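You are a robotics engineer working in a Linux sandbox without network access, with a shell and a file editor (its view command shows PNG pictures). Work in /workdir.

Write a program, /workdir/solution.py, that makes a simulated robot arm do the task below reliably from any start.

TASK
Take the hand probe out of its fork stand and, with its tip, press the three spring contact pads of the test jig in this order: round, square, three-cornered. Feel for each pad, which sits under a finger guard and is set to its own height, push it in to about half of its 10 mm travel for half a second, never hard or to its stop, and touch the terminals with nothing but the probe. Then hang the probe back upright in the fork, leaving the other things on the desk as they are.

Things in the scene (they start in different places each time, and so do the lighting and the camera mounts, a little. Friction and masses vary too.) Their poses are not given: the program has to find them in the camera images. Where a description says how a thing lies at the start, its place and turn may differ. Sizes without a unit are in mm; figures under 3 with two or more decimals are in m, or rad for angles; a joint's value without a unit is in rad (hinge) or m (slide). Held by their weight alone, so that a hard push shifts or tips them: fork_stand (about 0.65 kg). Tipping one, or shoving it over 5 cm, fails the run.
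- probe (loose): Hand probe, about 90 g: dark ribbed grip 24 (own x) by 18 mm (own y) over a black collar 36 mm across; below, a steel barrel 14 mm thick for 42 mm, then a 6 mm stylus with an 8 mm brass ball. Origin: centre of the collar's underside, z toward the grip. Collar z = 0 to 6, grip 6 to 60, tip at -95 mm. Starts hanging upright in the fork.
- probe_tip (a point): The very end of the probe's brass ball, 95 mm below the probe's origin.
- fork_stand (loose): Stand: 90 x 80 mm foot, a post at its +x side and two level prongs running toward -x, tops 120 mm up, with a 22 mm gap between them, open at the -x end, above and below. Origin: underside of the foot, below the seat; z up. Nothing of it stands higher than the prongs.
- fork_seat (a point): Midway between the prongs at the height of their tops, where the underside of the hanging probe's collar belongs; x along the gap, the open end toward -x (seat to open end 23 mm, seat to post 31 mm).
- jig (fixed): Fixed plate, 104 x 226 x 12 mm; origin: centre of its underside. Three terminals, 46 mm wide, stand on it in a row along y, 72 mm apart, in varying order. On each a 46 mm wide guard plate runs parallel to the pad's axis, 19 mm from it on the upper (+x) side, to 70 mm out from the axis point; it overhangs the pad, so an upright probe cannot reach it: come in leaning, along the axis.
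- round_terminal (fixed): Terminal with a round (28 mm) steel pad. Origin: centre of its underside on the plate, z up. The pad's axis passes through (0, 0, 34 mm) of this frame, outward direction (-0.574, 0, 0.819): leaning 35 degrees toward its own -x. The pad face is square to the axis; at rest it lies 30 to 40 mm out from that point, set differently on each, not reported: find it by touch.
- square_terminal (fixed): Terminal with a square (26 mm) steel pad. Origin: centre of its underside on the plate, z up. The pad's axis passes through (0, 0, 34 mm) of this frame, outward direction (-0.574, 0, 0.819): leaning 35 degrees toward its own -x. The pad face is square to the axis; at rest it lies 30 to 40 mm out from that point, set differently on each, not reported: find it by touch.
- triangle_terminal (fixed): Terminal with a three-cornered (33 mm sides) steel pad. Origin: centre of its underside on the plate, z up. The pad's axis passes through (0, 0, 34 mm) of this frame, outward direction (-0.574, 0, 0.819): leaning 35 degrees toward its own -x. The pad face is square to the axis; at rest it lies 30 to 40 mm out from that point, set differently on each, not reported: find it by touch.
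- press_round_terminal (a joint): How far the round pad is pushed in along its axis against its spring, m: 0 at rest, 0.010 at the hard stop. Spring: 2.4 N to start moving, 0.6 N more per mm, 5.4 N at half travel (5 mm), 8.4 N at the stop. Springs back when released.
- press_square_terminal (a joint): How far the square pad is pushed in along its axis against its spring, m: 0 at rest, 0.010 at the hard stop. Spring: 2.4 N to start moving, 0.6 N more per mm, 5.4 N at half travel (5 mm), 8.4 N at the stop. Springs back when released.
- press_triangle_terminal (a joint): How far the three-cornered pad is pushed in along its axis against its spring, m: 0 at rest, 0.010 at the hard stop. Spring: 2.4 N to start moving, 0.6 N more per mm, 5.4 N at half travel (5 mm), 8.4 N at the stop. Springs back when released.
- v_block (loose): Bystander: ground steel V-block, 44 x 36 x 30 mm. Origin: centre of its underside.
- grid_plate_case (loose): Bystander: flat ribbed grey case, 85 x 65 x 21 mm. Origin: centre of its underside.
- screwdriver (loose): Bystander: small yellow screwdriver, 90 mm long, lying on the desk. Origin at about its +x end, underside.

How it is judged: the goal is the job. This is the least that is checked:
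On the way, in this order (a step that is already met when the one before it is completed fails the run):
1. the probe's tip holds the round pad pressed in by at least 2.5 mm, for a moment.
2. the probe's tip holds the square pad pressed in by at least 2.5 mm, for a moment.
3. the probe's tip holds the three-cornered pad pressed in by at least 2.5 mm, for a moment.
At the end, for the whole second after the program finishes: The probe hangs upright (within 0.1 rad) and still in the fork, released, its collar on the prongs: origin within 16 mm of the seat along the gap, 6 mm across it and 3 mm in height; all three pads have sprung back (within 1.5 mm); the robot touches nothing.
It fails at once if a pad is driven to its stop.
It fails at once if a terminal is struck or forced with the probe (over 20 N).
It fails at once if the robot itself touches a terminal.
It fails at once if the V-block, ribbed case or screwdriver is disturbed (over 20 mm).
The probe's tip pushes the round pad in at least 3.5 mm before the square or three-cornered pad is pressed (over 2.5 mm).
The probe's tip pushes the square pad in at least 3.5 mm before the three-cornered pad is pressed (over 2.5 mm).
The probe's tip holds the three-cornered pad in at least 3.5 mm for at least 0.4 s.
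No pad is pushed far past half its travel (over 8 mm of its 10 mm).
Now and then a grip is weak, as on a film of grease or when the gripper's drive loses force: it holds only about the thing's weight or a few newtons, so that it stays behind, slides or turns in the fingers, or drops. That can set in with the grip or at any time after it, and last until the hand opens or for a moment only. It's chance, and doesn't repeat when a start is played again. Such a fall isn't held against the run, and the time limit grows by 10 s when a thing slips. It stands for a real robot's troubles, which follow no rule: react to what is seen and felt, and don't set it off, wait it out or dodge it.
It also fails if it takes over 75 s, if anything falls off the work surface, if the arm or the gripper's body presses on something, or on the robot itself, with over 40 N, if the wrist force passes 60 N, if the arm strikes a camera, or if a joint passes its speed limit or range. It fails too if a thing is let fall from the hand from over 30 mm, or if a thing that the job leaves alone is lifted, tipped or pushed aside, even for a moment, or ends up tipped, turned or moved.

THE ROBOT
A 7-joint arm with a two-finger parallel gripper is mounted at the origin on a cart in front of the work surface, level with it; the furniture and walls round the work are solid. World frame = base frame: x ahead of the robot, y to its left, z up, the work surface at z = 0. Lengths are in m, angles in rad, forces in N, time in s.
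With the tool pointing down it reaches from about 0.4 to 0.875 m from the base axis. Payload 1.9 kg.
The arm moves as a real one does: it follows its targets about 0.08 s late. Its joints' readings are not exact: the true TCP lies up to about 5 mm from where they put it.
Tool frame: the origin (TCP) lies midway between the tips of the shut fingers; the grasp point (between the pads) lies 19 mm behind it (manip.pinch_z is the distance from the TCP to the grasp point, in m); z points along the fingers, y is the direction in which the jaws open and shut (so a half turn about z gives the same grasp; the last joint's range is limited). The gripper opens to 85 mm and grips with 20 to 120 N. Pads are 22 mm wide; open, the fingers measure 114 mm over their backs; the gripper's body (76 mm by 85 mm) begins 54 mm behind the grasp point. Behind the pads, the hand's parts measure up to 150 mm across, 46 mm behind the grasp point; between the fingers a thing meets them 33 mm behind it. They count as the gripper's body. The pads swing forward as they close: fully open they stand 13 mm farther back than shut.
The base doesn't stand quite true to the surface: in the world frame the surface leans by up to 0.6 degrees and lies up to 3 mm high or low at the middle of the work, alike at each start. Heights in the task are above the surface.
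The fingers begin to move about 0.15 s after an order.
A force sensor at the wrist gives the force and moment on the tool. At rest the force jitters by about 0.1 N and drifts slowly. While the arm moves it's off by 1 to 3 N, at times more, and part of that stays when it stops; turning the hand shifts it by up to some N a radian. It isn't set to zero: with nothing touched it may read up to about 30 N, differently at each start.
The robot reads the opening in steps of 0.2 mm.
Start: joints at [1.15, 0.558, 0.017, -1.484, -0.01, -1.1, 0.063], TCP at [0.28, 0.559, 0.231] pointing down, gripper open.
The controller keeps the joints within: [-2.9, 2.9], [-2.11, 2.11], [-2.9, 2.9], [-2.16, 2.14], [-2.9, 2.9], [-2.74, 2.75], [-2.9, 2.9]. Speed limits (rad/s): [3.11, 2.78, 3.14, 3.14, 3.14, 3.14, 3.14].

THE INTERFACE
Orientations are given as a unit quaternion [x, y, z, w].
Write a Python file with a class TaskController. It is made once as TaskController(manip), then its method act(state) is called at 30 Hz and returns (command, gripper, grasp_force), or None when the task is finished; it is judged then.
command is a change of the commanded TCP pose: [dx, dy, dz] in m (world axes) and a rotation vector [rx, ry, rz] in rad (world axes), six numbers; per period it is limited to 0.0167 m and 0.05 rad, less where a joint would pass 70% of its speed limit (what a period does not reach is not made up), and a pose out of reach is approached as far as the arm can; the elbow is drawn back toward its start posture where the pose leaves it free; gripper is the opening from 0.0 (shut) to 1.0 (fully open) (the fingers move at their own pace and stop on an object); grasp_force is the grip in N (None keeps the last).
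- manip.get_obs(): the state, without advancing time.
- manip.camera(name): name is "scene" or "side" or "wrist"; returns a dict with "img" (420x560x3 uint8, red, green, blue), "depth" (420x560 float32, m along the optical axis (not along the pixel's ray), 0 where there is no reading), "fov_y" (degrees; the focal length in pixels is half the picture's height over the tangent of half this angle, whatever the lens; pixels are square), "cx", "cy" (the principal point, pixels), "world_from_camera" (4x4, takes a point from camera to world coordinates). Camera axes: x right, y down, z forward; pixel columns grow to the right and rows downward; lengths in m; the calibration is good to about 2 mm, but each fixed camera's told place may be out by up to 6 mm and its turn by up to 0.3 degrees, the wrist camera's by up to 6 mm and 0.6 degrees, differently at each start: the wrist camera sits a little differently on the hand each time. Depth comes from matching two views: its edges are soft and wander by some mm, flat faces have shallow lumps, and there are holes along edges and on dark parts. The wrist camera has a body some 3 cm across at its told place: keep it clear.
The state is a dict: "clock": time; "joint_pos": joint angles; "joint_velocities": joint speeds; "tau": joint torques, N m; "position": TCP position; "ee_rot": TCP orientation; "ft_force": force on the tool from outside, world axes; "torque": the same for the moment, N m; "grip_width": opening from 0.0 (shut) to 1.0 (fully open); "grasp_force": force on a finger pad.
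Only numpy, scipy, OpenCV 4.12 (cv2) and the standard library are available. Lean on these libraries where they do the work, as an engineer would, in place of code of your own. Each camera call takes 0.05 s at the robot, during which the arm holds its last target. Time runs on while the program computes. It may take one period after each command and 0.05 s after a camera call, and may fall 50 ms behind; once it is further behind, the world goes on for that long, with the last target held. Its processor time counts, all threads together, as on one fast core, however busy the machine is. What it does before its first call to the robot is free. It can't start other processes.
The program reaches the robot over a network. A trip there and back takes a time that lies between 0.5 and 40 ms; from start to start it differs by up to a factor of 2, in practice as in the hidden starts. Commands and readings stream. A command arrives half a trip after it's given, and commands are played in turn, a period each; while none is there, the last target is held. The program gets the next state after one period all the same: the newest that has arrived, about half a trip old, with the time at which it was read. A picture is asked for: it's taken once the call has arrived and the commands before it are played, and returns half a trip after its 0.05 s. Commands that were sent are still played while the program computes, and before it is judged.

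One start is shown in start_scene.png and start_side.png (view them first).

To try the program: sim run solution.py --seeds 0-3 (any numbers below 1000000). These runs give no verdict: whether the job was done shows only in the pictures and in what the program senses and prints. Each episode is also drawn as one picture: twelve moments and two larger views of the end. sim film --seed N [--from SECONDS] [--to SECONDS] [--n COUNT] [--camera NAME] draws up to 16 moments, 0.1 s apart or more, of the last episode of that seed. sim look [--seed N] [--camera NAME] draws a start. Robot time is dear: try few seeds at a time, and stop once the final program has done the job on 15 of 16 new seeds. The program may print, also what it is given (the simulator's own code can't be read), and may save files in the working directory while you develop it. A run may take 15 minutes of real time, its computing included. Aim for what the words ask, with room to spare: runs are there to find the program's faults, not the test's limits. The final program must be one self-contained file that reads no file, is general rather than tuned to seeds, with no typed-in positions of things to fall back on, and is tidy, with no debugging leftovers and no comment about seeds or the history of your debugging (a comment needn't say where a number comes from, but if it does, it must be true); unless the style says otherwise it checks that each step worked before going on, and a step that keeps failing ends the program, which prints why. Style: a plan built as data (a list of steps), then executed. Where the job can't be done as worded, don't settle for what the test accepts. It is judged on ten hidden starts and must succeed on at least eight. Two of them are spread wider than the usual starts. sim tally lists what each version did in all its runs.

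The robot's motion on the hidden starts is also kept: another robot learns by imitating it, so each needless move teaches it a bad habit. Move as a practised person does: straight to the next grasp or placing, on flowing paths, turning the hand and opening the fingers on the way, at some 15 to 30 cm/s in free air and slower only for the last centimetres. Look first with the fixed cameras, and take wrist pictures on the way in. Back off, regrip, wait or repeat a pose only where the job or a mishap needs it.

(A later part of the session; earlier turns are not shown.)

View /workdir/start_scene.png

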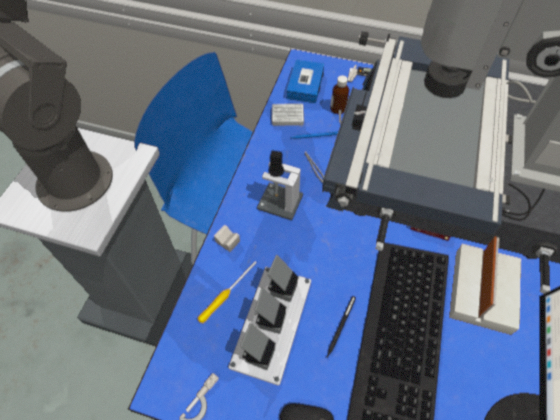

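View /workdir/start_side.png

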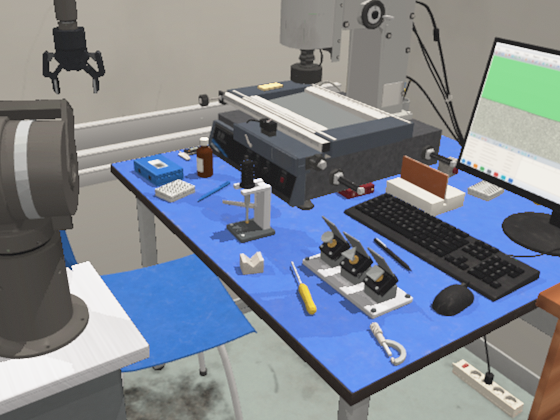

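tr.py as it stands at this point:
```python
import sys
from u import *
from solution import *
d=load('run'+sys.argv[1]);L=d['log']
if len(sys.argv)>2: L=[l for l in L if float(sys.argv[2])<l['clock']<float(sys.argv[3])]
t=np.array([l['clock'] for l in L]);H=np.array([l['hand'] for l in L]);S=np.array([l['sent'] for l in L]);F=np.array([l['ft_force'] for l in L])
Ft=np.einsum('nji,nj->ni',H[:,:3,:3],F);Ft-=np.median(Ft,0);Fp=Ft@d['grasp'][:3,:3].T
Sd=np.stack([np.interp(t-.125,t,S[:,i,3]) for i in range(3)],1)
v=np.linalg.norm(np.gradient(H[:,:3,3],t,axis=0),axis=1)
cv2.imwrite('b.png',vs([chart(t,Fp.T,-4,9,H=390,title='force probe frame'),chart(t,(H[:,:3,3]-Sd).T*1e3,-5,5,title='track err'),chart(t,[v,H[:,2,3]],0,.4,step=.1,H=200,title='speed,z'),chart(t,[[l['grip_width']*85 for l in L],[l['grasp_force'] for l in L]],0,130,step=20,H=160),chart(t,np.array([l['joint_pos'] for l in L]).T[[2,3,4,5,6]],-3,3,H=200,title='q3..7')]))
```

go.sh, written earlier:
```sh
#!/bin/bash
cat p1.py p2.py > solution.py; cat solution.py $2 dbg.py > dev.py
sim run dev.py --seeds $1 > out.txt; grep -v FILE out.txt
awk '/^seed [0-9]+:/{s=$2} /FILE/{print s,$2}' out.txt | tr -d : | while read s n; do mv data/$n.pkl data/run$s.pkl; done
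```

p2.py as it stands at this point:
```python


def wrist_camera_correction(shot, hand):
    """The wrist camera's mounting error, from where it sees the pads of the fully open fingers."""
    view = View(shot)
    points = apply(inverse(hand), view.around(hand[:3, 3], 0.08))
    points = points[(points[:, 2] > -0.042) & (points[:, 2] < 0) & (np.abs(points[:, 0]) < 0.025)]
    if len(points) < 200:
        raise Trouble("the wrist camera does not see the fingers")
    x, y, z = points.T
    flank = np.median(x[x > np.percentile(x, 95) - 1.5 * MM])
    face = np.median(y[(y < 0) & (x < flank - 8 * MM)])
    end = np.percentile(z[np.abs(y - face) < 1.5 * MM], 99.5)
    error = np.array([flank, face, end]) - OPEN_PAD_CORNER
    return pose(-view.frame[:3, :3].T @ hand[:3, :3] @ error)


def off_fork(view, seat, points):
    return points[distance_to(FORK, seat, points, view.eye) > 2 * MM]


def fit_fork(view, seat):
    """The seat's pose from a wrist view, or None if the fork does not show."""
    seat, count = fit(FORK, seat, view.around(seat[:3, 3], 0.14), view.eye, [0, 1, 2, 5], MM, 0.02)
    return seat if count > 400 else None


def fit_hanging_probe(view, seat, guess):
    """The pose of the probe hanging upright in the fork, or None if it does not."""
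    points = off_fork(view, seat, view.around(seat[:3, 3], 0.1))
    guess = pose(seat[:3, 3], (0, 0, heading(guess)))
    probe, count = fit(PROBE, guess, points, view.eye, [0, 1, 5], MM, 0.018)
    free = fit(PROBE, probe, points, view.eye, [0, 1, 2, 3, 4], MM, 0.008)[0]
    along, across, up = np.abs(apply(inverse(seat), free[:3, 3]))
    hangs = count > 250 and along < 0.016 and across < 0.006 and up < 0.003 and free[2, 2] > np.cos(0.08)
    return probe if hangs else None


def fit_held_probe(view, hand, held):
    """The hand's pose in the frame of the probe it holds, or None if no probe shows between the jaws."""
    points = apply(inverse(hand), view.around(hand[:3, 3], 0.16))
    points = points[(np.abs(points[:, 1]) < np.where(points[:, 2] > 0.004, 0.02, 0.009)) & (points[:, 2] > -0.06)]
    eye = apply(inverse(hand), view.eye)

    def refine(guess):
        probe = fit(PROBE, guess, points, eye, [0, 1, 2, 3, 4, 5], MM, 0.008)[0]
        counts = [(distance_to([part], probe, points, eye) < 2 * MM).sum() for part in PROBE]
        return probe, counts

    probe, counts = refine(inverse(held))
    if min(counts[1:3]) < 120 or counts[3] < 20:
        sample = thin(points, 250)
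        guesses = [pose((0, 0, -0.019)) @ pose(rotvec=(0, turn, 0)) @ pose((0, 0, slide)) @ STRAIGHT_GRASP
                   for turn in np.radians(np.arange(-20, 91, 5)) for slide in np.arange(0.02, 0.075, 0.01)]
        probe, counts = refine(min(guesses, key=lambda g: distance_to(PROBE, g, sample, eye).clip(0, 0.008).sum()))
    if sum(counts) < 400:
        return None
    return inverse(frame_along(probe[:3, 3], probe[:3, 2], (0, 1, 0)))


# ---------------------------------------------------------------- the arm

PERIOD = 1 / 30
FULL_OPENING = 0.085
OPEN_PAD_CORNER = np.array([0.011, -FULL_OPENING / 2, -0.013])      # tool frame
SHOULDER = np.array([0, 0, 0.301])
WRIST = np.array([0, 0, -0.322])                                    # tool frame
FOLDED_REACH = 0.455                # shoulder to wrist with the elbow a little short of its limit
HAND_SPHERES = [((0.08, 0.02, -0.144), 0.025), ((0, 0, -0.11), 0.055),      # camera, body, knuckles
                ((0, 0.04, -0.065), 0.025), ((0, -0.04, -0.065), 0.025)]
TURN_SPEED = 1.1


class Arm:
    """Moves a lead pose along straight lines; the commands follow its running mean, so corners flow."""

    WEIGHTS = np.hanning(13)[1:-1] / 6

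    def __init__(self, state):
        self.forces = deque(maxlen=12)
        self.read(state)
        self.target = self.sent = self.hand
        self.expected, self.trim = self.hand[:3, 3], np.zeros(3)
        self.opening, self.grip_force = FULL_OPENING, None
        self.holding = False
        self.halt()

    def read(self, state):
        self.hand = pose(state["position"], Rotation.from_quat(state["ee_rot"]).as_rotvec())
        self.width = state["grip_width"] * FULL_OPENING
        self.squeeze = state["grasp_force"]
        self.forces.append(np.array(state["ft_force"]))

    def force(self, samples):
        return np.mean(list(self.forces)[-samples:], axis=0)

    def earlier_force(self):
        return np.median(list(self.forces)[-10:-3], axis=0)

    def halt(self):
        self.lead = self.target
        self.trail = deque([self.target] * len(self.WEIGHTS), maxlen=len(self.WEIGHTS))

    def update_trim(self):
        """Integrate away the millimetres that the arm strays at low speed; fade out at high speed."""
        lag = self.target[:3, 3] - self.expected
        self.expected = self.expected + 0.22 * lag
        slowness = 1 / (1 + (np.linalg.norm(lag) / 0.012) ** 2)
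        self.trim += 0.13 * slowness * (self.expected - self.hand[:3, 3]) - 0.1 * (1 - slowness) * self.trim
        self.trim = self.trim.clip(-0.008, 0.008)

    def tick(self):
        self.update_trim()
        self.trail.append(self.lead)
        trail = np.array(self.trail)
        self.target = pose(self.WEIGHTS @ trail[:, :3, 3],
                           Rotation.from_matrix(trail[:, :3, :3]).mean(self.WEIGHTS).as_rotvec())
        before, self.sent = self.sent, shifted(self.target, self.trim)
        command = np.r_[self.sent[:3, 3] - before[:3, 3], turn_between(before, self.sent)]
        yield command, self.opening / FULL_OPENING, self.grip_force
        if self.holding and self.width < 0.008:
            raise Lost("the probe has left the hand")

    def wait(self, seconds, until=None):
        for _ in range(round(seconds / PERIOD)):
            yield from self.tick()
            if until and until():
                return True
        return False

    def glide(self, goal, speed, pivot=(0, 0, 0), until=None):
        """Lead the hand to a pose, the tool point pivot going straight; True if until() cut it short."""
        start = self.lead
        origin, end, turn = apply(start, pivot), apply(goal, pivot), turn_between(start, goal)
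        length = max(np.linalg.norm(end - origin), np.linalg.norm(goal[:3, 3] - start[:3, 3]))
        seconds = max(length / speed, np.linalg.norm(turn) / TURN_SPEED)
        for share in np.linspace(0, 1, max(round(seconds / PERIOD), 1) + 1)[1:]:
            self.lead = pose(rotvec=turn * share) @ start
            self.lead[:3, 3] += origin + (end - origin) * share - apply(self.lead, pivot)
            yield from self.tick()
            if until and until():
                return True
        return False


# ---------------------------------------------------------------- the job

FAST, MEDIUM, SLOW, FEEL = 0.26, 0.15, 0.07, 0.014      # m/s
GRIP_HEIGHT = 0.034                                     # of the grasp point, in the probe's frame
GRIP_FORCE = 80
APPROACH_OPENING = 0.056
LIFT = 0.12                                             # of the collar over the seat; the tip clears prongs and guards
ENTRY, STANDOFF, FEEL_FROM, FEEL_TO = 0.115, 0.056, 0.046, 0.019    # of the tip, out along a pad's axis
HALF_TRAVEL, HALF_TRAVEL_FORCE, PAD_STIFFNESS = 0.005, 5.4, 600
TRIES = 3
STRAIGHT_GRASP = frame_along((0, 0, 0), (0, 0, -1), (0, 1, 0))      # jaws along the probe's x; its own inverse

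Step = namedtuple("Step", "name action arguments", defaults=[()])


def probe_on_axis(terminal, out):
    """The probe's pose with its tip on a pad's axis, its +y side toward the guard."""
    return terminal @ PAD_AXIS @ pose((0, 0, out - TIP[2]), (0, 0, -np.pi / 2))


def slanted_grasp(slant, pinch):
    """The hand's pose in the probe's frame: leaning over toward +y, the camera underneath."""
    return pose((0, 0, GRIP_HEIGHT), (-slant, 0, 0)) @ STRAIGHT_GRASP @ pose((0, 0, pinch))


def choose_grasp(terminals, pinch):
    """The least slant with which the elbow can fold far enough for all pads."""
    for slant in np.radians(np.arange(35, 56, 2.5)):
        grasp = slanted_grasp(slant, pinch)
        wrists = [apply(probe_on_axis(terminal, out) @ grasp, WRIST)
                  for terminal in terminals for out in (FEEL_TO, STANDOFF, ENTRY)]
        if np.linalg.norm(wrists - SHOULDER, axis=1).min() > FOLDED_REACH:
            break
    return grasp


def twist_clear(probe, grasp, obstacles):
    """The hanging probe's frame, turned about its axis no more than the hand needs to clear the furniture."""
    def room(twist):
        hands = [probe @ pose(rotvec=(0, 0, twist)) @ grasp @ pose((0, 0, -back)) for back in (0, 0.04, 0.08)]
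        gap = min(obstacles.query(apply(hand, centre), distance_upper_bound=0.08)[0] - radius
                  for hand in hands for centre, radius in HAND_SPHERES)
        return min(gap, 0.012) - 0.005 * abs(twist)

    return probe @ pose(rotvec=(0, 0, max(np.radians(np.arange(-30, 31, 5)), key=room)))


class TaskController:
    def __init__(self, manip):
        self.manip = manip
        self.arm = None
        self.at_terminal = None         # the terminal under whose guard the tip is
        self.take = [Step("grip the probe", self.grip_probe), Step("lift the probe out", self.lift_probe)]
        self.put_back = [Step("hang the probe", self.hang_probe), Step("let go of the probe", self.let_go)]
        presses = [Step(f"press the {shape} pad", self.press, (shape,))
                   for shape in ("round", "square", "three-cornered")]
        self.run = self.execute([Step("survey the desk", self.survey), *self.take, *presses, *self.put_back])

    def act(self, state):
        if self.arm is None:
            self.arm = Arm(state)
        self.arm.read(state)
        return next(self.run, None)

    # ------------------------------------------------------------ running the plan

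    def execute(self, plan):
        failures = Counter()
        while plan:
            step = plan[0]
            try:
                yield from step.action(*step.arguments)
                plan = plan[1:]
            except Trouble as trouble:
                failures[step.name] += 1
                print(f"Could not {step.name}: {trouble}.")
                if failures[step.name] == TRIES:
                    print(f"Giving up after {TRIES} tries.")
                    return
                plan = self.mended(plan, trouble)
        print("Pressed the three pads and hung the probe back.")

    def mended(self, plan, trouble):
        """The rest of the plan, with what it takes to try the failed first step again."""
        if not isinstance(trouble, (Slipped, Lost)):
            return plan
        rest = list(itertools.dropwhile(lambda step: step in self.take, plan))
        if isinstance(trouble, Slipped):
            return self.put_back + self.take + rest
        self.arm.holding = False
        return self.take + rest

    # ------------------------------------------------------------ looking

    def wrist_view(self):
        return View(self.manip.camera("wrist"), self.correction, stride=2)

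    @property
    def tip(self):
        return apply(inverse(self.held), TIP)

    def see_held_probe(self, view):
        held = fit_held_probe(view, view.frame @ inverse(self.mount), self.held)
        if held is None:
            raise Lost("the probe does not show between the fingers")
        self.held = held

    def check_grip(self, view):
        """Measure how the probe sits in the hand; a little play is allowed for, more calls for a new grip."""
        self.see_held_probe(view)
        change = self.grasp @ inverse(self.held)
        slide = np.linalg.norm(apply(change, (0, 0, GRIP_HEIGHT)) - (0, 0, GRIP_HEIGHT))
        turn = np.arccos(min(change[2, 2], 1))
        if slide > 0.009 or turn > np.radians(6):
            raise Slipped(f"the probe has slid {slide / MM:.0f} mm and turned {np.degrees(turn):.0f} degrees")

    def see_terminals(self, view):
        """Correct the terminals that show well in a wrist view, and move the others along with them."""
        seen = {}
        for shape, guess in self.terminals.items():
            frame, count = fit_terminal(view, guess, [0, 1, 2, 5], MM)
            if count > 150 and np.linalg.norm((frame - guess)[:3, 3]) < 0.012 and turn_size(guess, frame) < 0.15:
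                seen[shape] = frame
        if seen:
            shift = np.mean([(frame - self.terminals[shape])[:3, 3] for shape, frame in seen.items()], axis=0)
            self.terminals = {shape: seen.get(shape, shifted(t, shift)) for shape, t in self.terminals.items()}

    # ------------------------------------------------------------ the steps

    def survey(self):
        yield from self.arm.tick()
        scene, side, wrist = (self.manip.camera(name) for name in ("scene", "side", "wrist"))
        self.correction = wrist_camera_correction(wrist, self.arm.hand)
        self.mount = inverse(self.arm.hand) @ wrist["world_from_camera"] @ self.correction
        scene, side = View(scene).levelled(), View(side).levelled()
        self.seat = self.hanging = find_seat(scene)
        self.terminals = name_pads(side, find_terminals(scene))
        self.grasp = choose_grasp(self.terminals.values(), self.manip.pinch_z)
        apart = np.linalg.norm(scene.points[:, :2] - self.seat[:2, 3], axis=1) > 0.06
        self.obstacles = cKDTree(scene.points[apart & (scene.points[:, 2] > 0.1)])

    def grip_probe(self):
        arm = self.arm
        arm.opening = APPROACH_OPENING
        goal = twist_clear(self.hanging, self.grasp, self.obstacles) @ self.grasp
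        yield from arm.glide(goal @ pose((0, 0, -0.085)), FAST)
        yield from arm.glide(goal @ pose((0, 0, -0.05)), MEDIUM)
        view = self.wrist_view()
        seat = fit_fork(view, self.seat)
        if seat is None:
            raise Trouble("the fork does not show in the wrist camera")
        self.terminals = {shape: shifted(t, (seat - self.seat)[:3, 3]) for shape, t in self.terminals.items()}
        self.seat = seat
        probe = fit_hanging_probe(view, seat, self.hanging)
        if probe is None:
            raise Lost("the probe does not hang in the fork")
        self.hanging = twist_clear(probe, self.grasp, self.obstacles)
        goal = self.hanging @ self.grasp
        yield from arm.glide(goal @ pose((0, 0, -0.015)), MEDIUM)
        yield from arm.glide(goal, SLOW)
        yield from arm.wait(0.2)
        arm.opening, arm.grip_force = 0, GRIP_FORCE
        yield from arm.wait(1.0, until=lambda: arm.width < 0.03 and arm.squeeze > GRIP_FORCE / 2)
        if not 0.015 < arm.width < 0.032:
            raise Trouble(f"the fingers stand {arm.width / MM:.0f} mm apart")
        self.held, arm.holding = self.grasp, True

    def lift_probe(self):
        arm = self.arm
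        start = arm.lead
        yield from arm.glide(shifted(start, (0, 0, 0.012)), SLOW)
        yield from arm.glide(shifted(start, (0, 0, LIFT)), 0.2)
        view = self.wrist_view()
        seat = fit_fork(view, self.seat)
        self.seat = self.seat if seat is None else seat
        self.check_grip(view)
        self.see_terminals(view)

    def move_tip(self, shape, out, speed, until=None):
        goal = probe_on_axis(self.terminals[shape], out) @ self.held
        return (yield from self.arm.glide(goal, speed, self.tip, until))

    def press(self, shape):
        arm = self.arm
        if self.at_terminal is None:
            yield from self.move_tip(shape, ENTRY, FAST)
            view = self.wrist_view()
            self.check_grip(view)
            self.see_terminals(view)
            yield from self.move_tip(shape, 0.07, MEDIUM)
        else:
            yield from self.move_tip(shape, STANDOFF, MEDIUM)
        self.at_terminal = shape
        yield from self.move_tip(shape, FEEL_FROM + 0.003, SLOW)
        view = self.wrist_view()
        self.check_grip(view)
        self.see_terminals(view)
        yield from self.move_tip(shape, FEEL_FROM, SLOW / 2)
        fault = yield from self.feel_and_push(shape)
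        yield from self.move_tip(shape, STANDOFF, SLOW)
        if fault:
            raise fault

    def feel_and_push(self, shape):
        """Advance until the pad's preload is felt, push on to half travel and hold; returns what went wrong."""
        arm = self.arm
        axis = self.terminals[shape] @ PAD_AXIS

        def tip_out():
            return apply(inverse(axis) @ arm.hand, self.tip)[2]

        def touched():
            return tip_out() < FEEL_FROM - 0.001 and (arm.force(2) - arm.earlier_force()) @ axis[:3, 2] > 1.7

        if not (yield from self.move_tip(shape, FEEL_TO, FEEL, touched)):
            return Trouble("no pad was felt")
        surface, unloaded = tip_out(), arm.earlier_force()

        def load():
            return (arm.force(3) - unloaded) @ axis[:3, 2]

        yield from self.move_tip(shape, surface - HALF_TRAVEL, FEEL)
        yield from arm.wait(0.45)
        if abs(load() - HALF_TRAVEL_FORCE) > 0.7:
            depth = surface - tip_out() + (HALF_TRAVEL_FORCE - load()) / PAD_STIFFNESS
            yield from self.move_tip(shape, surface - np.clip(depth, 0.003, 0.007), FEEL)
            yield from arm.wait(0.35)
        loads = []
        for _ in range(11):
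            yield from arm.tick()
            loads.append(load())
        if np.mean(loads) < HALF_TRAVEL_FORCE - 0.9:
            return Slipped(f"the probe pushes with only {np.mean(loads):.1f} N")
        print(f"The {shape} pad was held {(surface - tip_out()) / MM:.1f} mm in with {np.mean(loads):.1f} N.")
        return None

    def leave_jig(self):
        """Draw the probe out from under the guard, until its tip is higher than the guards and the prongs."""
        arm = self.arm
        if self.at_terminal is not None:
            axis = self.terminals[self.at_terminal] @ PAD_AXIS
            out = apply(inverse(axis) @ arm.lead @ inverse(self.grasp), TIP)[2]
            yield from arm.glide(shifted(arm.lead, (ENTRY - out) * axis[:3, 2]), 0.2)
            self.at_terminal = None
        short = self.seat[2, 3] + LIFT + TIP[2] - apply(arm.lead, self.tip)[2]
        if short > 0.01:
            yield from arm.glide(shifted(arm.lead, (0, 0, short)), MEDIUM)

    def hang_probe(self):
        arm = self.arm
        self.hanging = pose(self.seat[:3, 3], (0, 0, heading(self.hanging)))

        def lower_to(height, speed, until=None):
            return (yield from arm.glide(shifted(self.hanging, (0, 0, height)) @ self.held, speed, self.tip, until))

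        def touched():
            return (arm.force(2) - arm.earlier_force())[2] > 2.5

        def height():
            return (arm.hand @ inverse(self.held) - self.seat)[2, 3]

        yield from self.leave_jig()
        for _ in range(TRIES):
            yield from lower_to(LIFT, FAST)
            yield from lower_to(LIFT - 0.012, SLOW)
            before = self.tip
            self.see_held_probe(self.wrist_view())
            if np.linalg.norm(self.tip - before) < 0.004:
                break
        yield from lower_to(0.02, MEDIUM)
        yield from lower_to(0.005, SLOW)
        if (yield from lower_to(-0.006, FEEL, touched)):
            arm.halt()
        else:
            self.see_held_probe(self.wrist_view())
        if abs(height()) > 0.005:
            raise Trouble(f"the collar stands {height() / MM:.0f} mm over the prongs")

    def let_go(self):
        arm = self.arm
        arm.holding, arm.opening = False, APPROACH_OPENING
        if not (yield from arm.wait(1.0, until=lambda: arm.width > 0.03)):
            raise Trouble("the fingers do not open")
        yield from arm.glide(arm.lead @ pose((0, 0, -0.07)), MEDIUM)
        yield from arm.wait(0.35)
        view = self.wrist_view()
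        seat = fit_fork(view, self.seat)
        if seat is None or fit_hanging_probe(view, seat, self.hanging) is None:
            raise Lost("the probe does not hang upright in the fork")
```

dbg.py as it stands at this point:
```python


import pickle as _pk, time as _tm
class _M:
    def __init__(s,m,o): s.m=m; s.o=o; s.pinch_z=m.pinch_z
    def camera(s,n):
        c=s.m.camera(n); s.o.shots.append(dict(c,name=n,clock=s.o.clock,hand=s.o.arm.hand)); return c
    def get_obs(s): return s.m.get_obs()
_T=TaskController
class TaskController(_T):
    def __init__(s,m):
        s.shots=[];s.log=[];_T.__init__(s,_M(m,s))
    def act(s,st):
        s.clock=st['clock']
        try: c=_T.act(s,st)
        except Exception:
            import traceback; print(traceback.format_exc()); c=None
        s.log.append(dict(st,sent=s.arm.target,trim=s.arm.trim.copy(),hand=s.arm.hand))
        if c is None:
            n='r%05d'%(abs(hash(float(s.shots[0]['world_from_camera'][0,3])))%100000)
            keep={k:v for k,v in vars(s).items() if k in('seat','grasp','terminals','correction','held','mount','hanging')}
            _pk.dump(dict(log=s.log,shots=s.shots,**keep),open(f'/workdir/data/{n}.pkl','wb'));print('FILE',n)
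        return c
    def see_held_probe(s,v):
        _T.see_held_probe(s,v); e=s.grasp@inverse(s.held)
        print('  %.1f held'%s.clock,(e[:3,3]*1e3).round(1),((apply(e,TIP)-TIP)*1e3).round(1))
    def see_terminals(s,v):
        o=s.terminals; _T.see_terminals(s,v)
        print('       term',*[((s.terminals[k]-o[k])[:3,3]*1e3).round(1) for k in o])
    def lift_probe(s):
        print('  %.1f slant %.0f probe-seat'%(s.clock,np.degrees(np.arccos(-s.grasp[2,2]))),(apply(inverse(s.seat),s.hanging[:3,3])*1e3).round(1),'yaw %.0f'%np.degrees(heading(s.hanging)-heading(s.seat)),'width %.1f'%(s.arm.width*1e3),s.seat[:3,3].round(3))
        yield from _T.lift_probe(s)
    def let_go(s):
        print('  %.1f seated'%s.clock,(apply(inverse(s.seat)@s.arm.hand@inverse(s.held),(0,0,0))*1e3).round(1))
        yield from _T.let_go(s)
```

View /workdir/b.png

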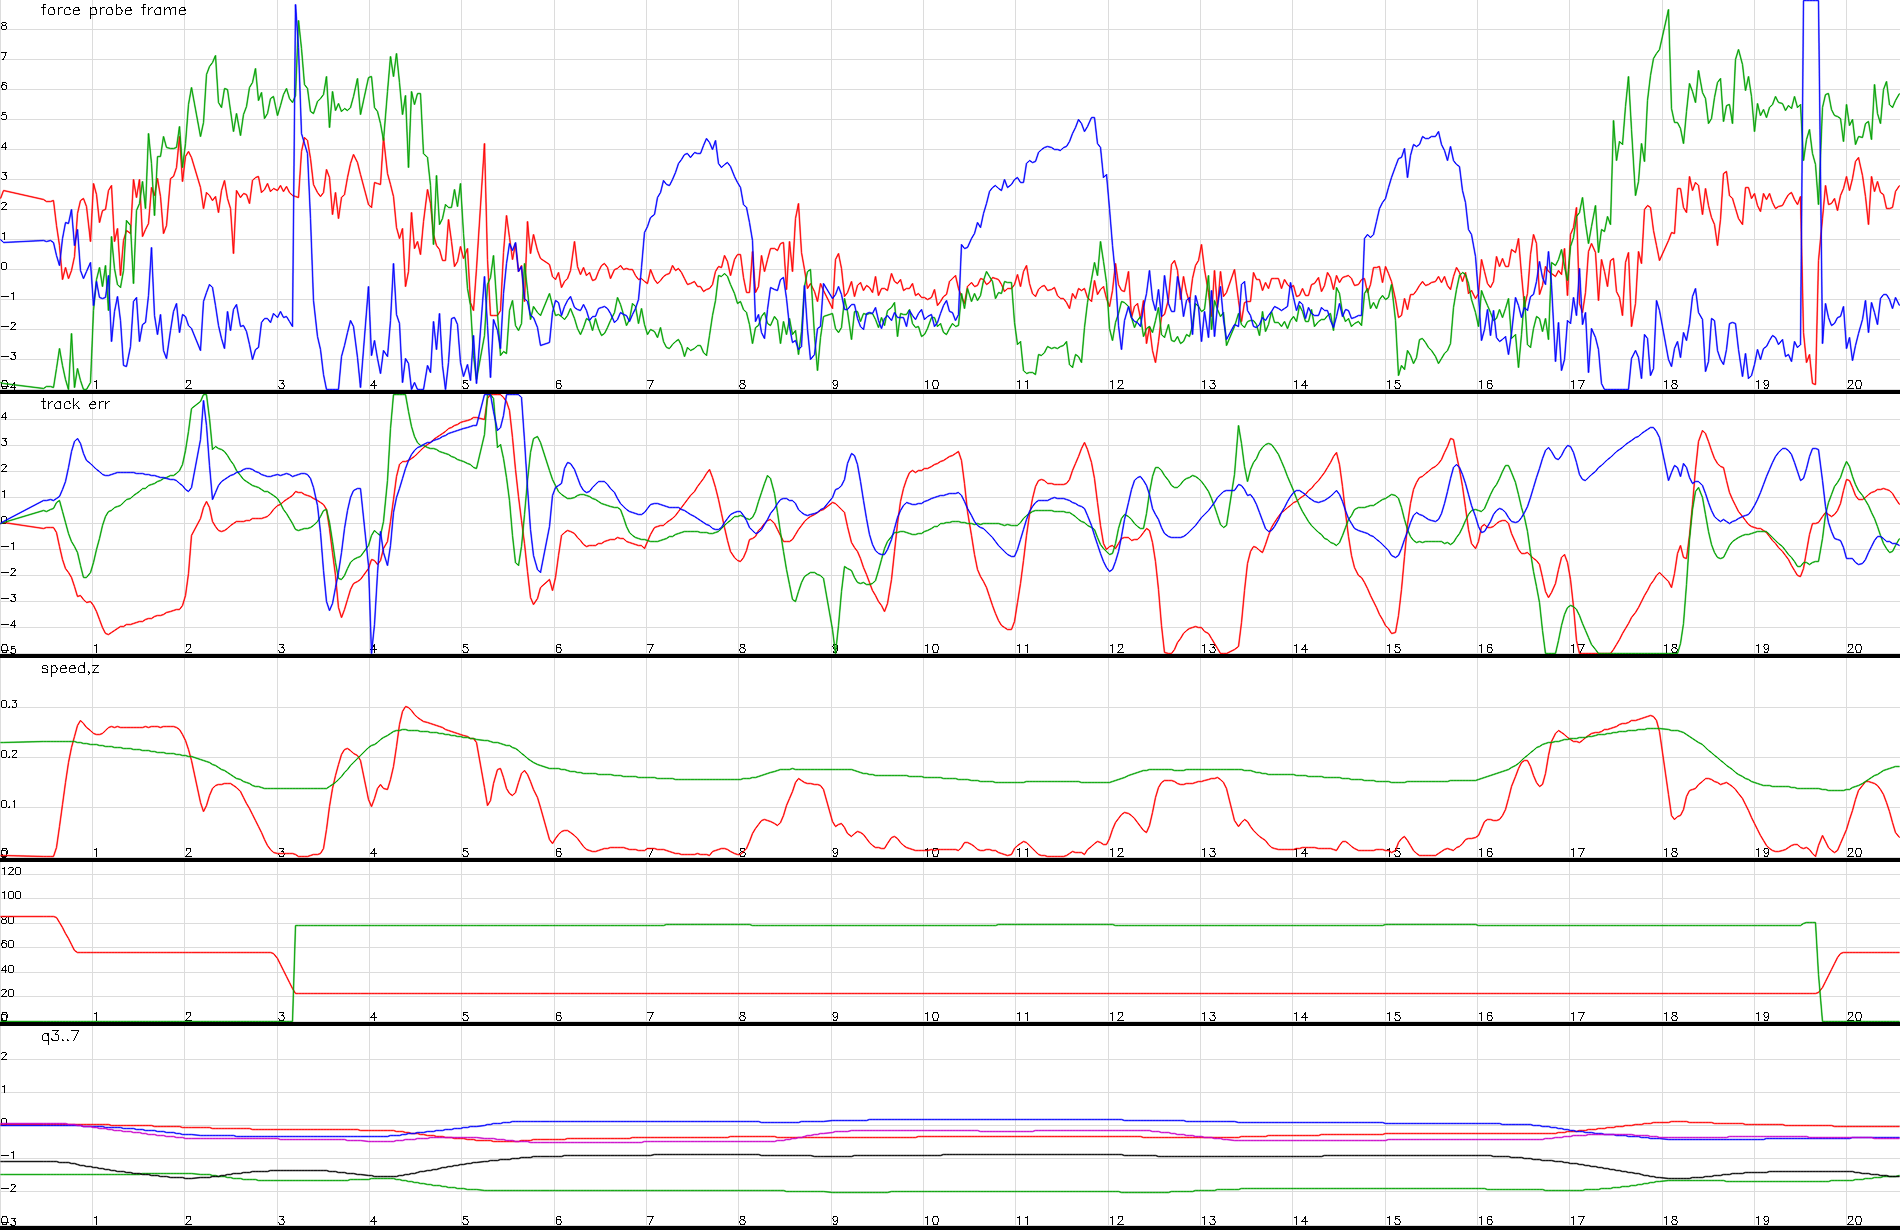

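```bash
cd /workdir; python3 tr.py 1 5.5 15
```

View /workdir/b.png

View /workdir/pics/film_36_1.png

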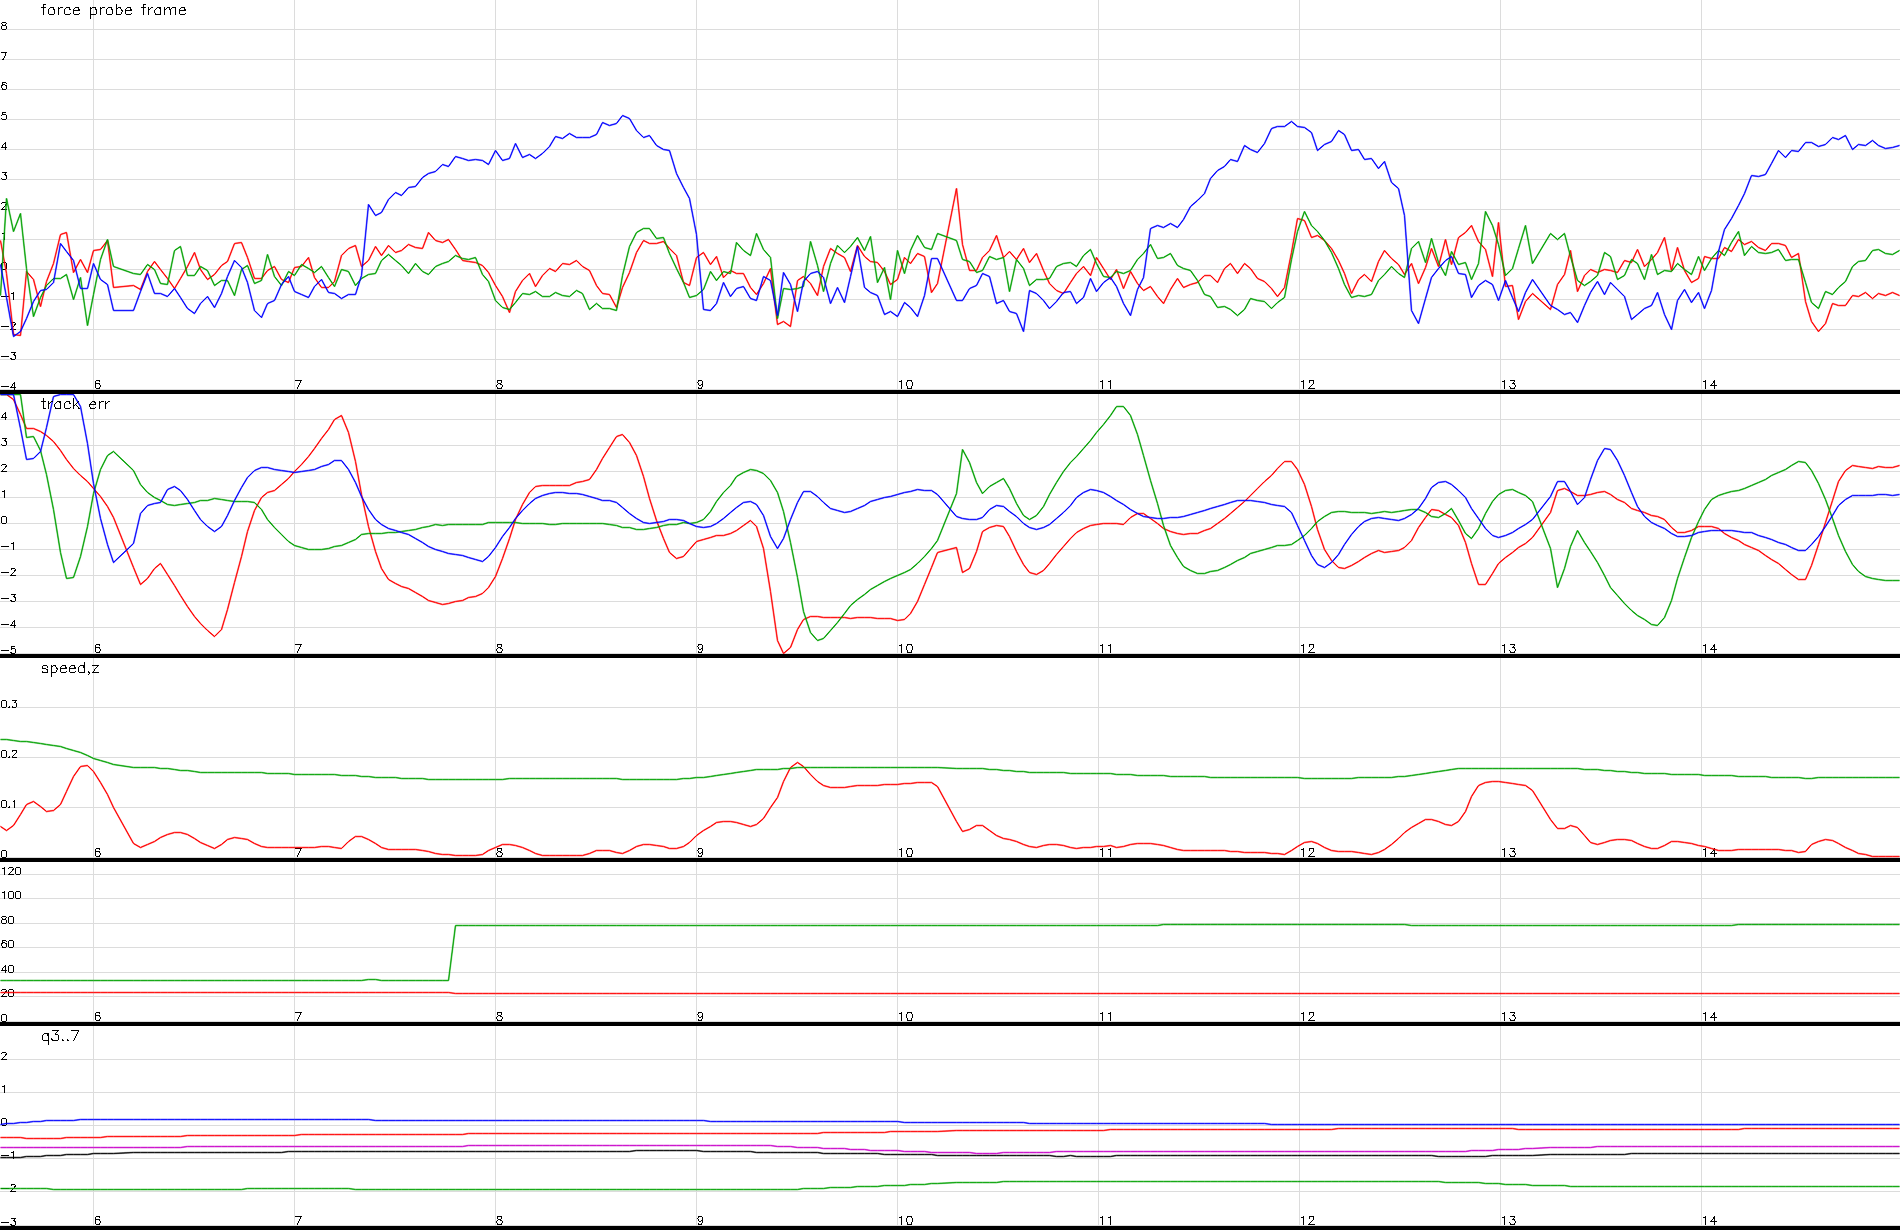

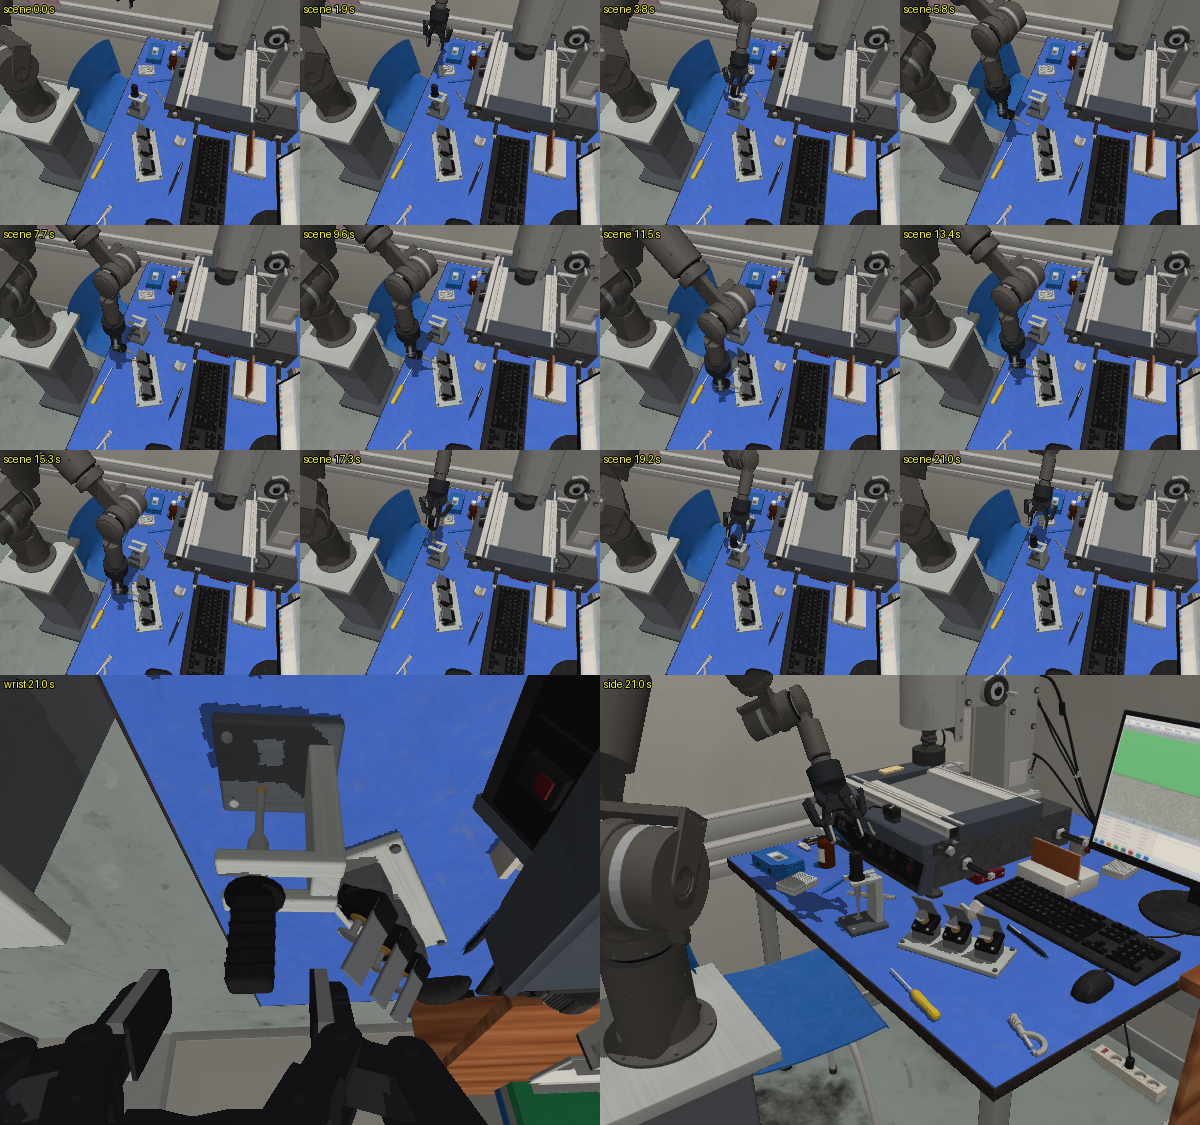

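```bash
cd /workdir; python3 - <<'E'
s=open('p2.py').read()
a=s.index('        """Integrate away');b=s.index("    def tick(self)")
s=s[:a]+'''        """Make up for motion that the arm left out; the millimetres that joint friction causes are let be."""
        lag = self.target[:3, 3] - self.expected
        self.expected = self.expected + 0.22 * lag
        error = self.expected - self.hand[:3, 3]
        if np.linalg.norm(lag) < 0.004 and np.linalg.norm(error) > 0.006:
            self.trim = (self.trim + 0.05 * error).clip(-0.015, 0.015)

'''+s[b:]
a=s.index("        yield from lower_to(0.02, MEDIUM)");b=s.index("    def let_go")
s=s[:a]+'''        yield from lower_to(0.018, MEDIUM)
        yield from lower_to(0.004, SLOW)
        if not (yield from lower_to(0.0005, FEEL, seated)):
            yield from arm.wait(0.6, seated)
        arm.halt()
        if abs(height()) > 0.004:
            raise Trouble(f"the collar stands {height() / MM:.0f} mm over the prongs")

'''+s[b:]
s=s.replace('''        def touched():
            return (arm.force(2) - arm.earlier_force())[2] > 2.5

''','').replace('''self.seat)[2, 3]

''','''self.seat)[2, 3]

        def seated():
            return height() < 0.002 or (arm.force(1) - arm.earlier_force())[2] > 4

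''')
s=s.replace("GRIP_HEIGHT = 0.034 ","GRIP_HEIGHT = 0.033 ").replace("GRIP_FORCE = 80","GRIP_FORCE = 100").replace("arm.squeeze > GRIP_FORCE / 2","arm.squeeze > 10")
open('p2.py','w').write(s)
s=open('dbg.py').read()
s=s.replace("            n='r%05d'","            w=[(round(l['clock'],1),round(l['grasp_force'])) for l in s.log if .2<l['grip_width']<.3 and l['grasp_force']<85]\n            if len(w)>4: print('  WEAK',len(w),w[::len(w)//6+1],w[-1])\n            n='r%05d'")
open('dbg.py','w').write(s)
E
./go.sh 7-10 | grep -v drawn;  ./go.sh 23 | grep -v drawn; python3 tr.py 7
```

View /workdir/b.png

```text
seed 7: ran (21.51 s, 0.17 s of it while the program computed)
  peaks (forces smoothed over 0.04 s; joint_speed as a share of its limit): {'wrist_N': 6.09, 'joint_speed': 0.18}
  printed:
      3.5 slant 35 probe-seat [6.7 0.2 0. ] yaw 4 width 22.5 [0.476 0.126 0.116]
      4.2 held [-0.4  1.9 -1.4] [-0.3  1.1 -1.4]
           term [0. 0. 0.] [0. 0. 0.] [0. 0. 0.]
      5.9 held [-0.   1.8 -1.4] [-0.5  1.1 -1.4]
           term [6.5 1.7 0.7] [5.5 1.6 0.4] [5.7 3.5 0.1]
      6.6 held [-0.3  1.9 -1.3] [-0.3  1.1 -1.3]
           term [0.7 0.3 0.2] [ 0.3 -0.7  0.1] [ 0.3 -0.1  0. ]
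    The round pad was held 5.0 mm in with 5.4 N.
      10.0 held [-0.   1.8 -1.3] [-0.2  1.2 -1.3]
           term [-0.9 -1.2 -0. ] [-0.2  0.1  0. ] [-0.4 -0.1  0.1]
    The square pad was held 5.2 mm in with 4.9 N.
      12.8 held [-0.3  1.8 -1.3] [-0.4  1.1 -1.3]
           term [-0.5  0.2  0.2] [-0.4  0.4  0.1] [-0.9 -1.  -0. ]
    The three-cornered pad was held 4.7 mm in with 5.2 N.
      17.6 held [-0.3  1.9 -1.4] [-0.5  1.1 -1.4]
      19.1 seated [ 0.1 -0.9  1.9]
    Pressed the three pads and hung the probe back.
seed 8: ran (20.58 s, 0.24 s of it while the program computed)
  peaks (forces smoothed over 0.04 s; joint_speed as a share of its limit): {'wrist_N': 10.92, 'joint_speed': 0.25}
  printed:
      3.2 slant 35 probe-seat [-2.4 -0.1  0. ] yaw -8 width 22.5 [0.434 0.184 0.117]
      3.9 held [ 0.2  0.9 -2.1] [ 0.4  0.1 -2.1]
           term [0.3 2.1 0.4] [0.3 2.1 0.4] [0.3 2.1 0.4]
      5.4 held [ 0.   0.8 -2. ] [ 0.3  0.3 -2. ]
           term [ 0.2 -2.2  0.9] [ 0.  -1.8  1.3] [ 2.  -3.5  2.1]
      6.0 held [ 0.1  0.8 -2. ] [ 0.8  0.2 -2. ]
           term [ 0.3 -2.3 -0.6] [-0.2 -0.9 -0.5] [-0.2 -1.2 -0.5]
    The round pad was held 5.1 mm in with 5.5 N.
      8.9 held [ 0.   0.8 -2. ] [ 0.2  0.1 -2. ]
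           term [-0.1 -0.6 -0.5] [-0.3 -0.9 -0.2] [-0.4 -0.1 -0.3]
    The square pad was held 5.5 mm in with 5.5 N.
      12.4 held [ 0.2  0.8 -2. ] [ 0.5  0.3 -2. ]
           term [0.4 0.1 0.7] [0.5 0.2 0.4] [0.  1.4 0.5]
    The three-cornered pad was held 4.4 mm in with 5.0 N.
      16.7 held [ 0.2  0.9 -2.1] [ 0.3  0.3 -2.1]
      18.2 seated [-0.3 -1.   1.7]
    Pressed the three pads and hung the probe back.
seed 9: ran (22.17 s, 0.21 s of it while the program computed)
  peaks (forces smoothed over 0.04 s; joint_speed as a share of its limit): {'wrist_N': 6.59, 'joint_speed': 0.31}
  printed:
      3.9 slant 35 probe-seat [ 7.5 -0.7  0. ] yaw 27 width 26.9 [0.537 0.068 0.116]
      4.6 held [ 0.7  0.2 -1.6] [ 0.2  1.1 -1.6]
           term [0. 0. 0.] [0. 0. 0.] [0. 0. 0.]
      6.2 held [ 0.6  0.2 -1.5] [ 0.4  1.2 -1.5]
           term [4.7 1.5 2.4] [ 6.2 -2.2  2.7] [ 7.6 -1.   3. ]
      6.9 held [ 0.8  0.2 -1.4] [ 0.1  1.1 -1.4]
           term [ 0.1 -2.1 -0.2] [-0.1 -1.3 -0. ] [-0.5 -0.6  0.2]
    The round pad was held 5.5 mm in with 5.7 N.
      10.3 held [ 0.7  0.2 -1.6] [ 0.4  1.1 -1.6]
           term [-0.2 -1.2 -0.1] [-0.4 -0.  -0.2] [-0.2 -0.9 -0.2]
    The square pad was held 5.5 mm in with 5.5 N.
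      13.7 held [ 0.7  0.2 -1.5] [ 0.5  1.3 -1.5]
           term [-0.4 -1.2 -0.4] [-0.9  0.5 -0.1] [-0.9 -0.3 -0.1]
    The three-cornered pad was held 4.8 mm in with 5.3 N.
      18.4 held [ 0.7  0.4 -1.5] [ 0.3  1.4 -1.5]
      19.8 seated [-0.3 -1.1  1.9]
    Pressed the three pads and hung the probe back.
seed 10: ran (21.4 s, 0.27 s of it while the program computed)
  peaks (forces smoothed over 0.04 s; joint_speed as a share of its limit): {'wrist_N': 6.61, 'joint_speed': 0.19}
  printed:
      3.2 slant 35 probe-seat [-0.7 -0.5  0. ] yaw -3 width 22.7 [0.447 0.211 0.115]
      3.9 held [-0.6  3.  -1.5] [ 0.1  3.1 -1.5]
           term [0. 0. 0.] [0. 0. 0.] [0. 0. 0.]
      5.7 held [-0.3  2.9 -1.6] [-1.3  3.  -1.5]
           term [6.8 6.1 1.2] [4.7 3.5 1.2] [5.8 4.8 1.2]
      6.4 held [-0.2  2.9 -1.5] [-1.3  3.1 -1.5]
           term [ 0.4 -0.5  0.3] [ 0.4 -0.1  0.3] [-0.6 -2.4  0.4]
    The round pad was held 5.1 mm in with 5.9 N.
      9.2 held [-0.7  2.9 -1.5] [-0.3  2.7 -1.5]
           term [-0.6 -1.3  0.2] [-0.3  0.3  0.2] [-0.3 -0.5  0.2]
    The square pad was held 5.7 mm in with 5.9 N.
      12.9 held [-0.7  3.  -1.5] [-0.6  3.1 -1.5]
           term [ 0.3  0.5 -0.6] [ 0.5 -0.1 -0.7] [ 0.7  1.4 -0.6]
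    The three-cornered pad was held 4.4 mm in with 5.1 N.
      17.5 held [-0.3  3.  -1.6] [-0.9  3.1 -1.6]
      19.0 seated [-0.4 -1.1  1.8]
    Pressed the three pads and hung the probe back.
4 run
seed 23: ran (21.9 s, 0.15 s of it while the program computed)
  peaks (forces smoothed over 0.04 s; joint_speed as a share of its limit): {'wrist_N': 5.77, 'joint_speed': 0.32}
  printed:
      3.5 slant 40 probe-seat [3.6 0.6 0. ] yaw 32 width 27.1 [0.539 0.114 0.116]
      4.2 held [ 0.8  1.4 -2. ] [ 0.6  1.3 -2. ]
           term [0. 0. 0.] [0. 0. 0.] [0. 0. 0.]
      6.1 held [ 0.7  1.4 -1.9] [ 0.7  1.2 -1.9]
           term [ 0.9 -0.6  1.6] [ 0.8 -0.1  0.9] [ 0.8 -0.4  1.3]
      6.8 held [ 0.8  1.3 -2. ] [ 0.4  1.2 -2. ]
           term [ 0.2  0.6 -0.1] [-0.1 -0.7 -0.1] [-1.   0.7 -1.1]
    The round pad was held 5.5 mm in with 6.0 N.
      10.0 held [ 0.8  1.3 -2. ] [ 0.7  1.1 -2. ]
           term [0.6 2.8 0.2] [0.6 2.3 0. ] [0.6 1.1 0.4]
    The square pad was held 5.1 mm in with 5.3 N.
      13.4 held [ 0.7  1.3 -2. ] [ 0.7  1.1 -2. ]
           term [-0.1 -1.2 -0.3] [-0.1  0.   0.1] [ 0.   0.  -0.1]
    The three-cornered pad was held 4.9 mm in with 5.4 N.
      18.0 held [ 0.6  1.4 -2. ] [ 0.7  1.3 -2. ]
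      19.5 seated [ 0.1 -0.4  1.7]
    Pressed the three pads and hung the probe back.
1 run
```

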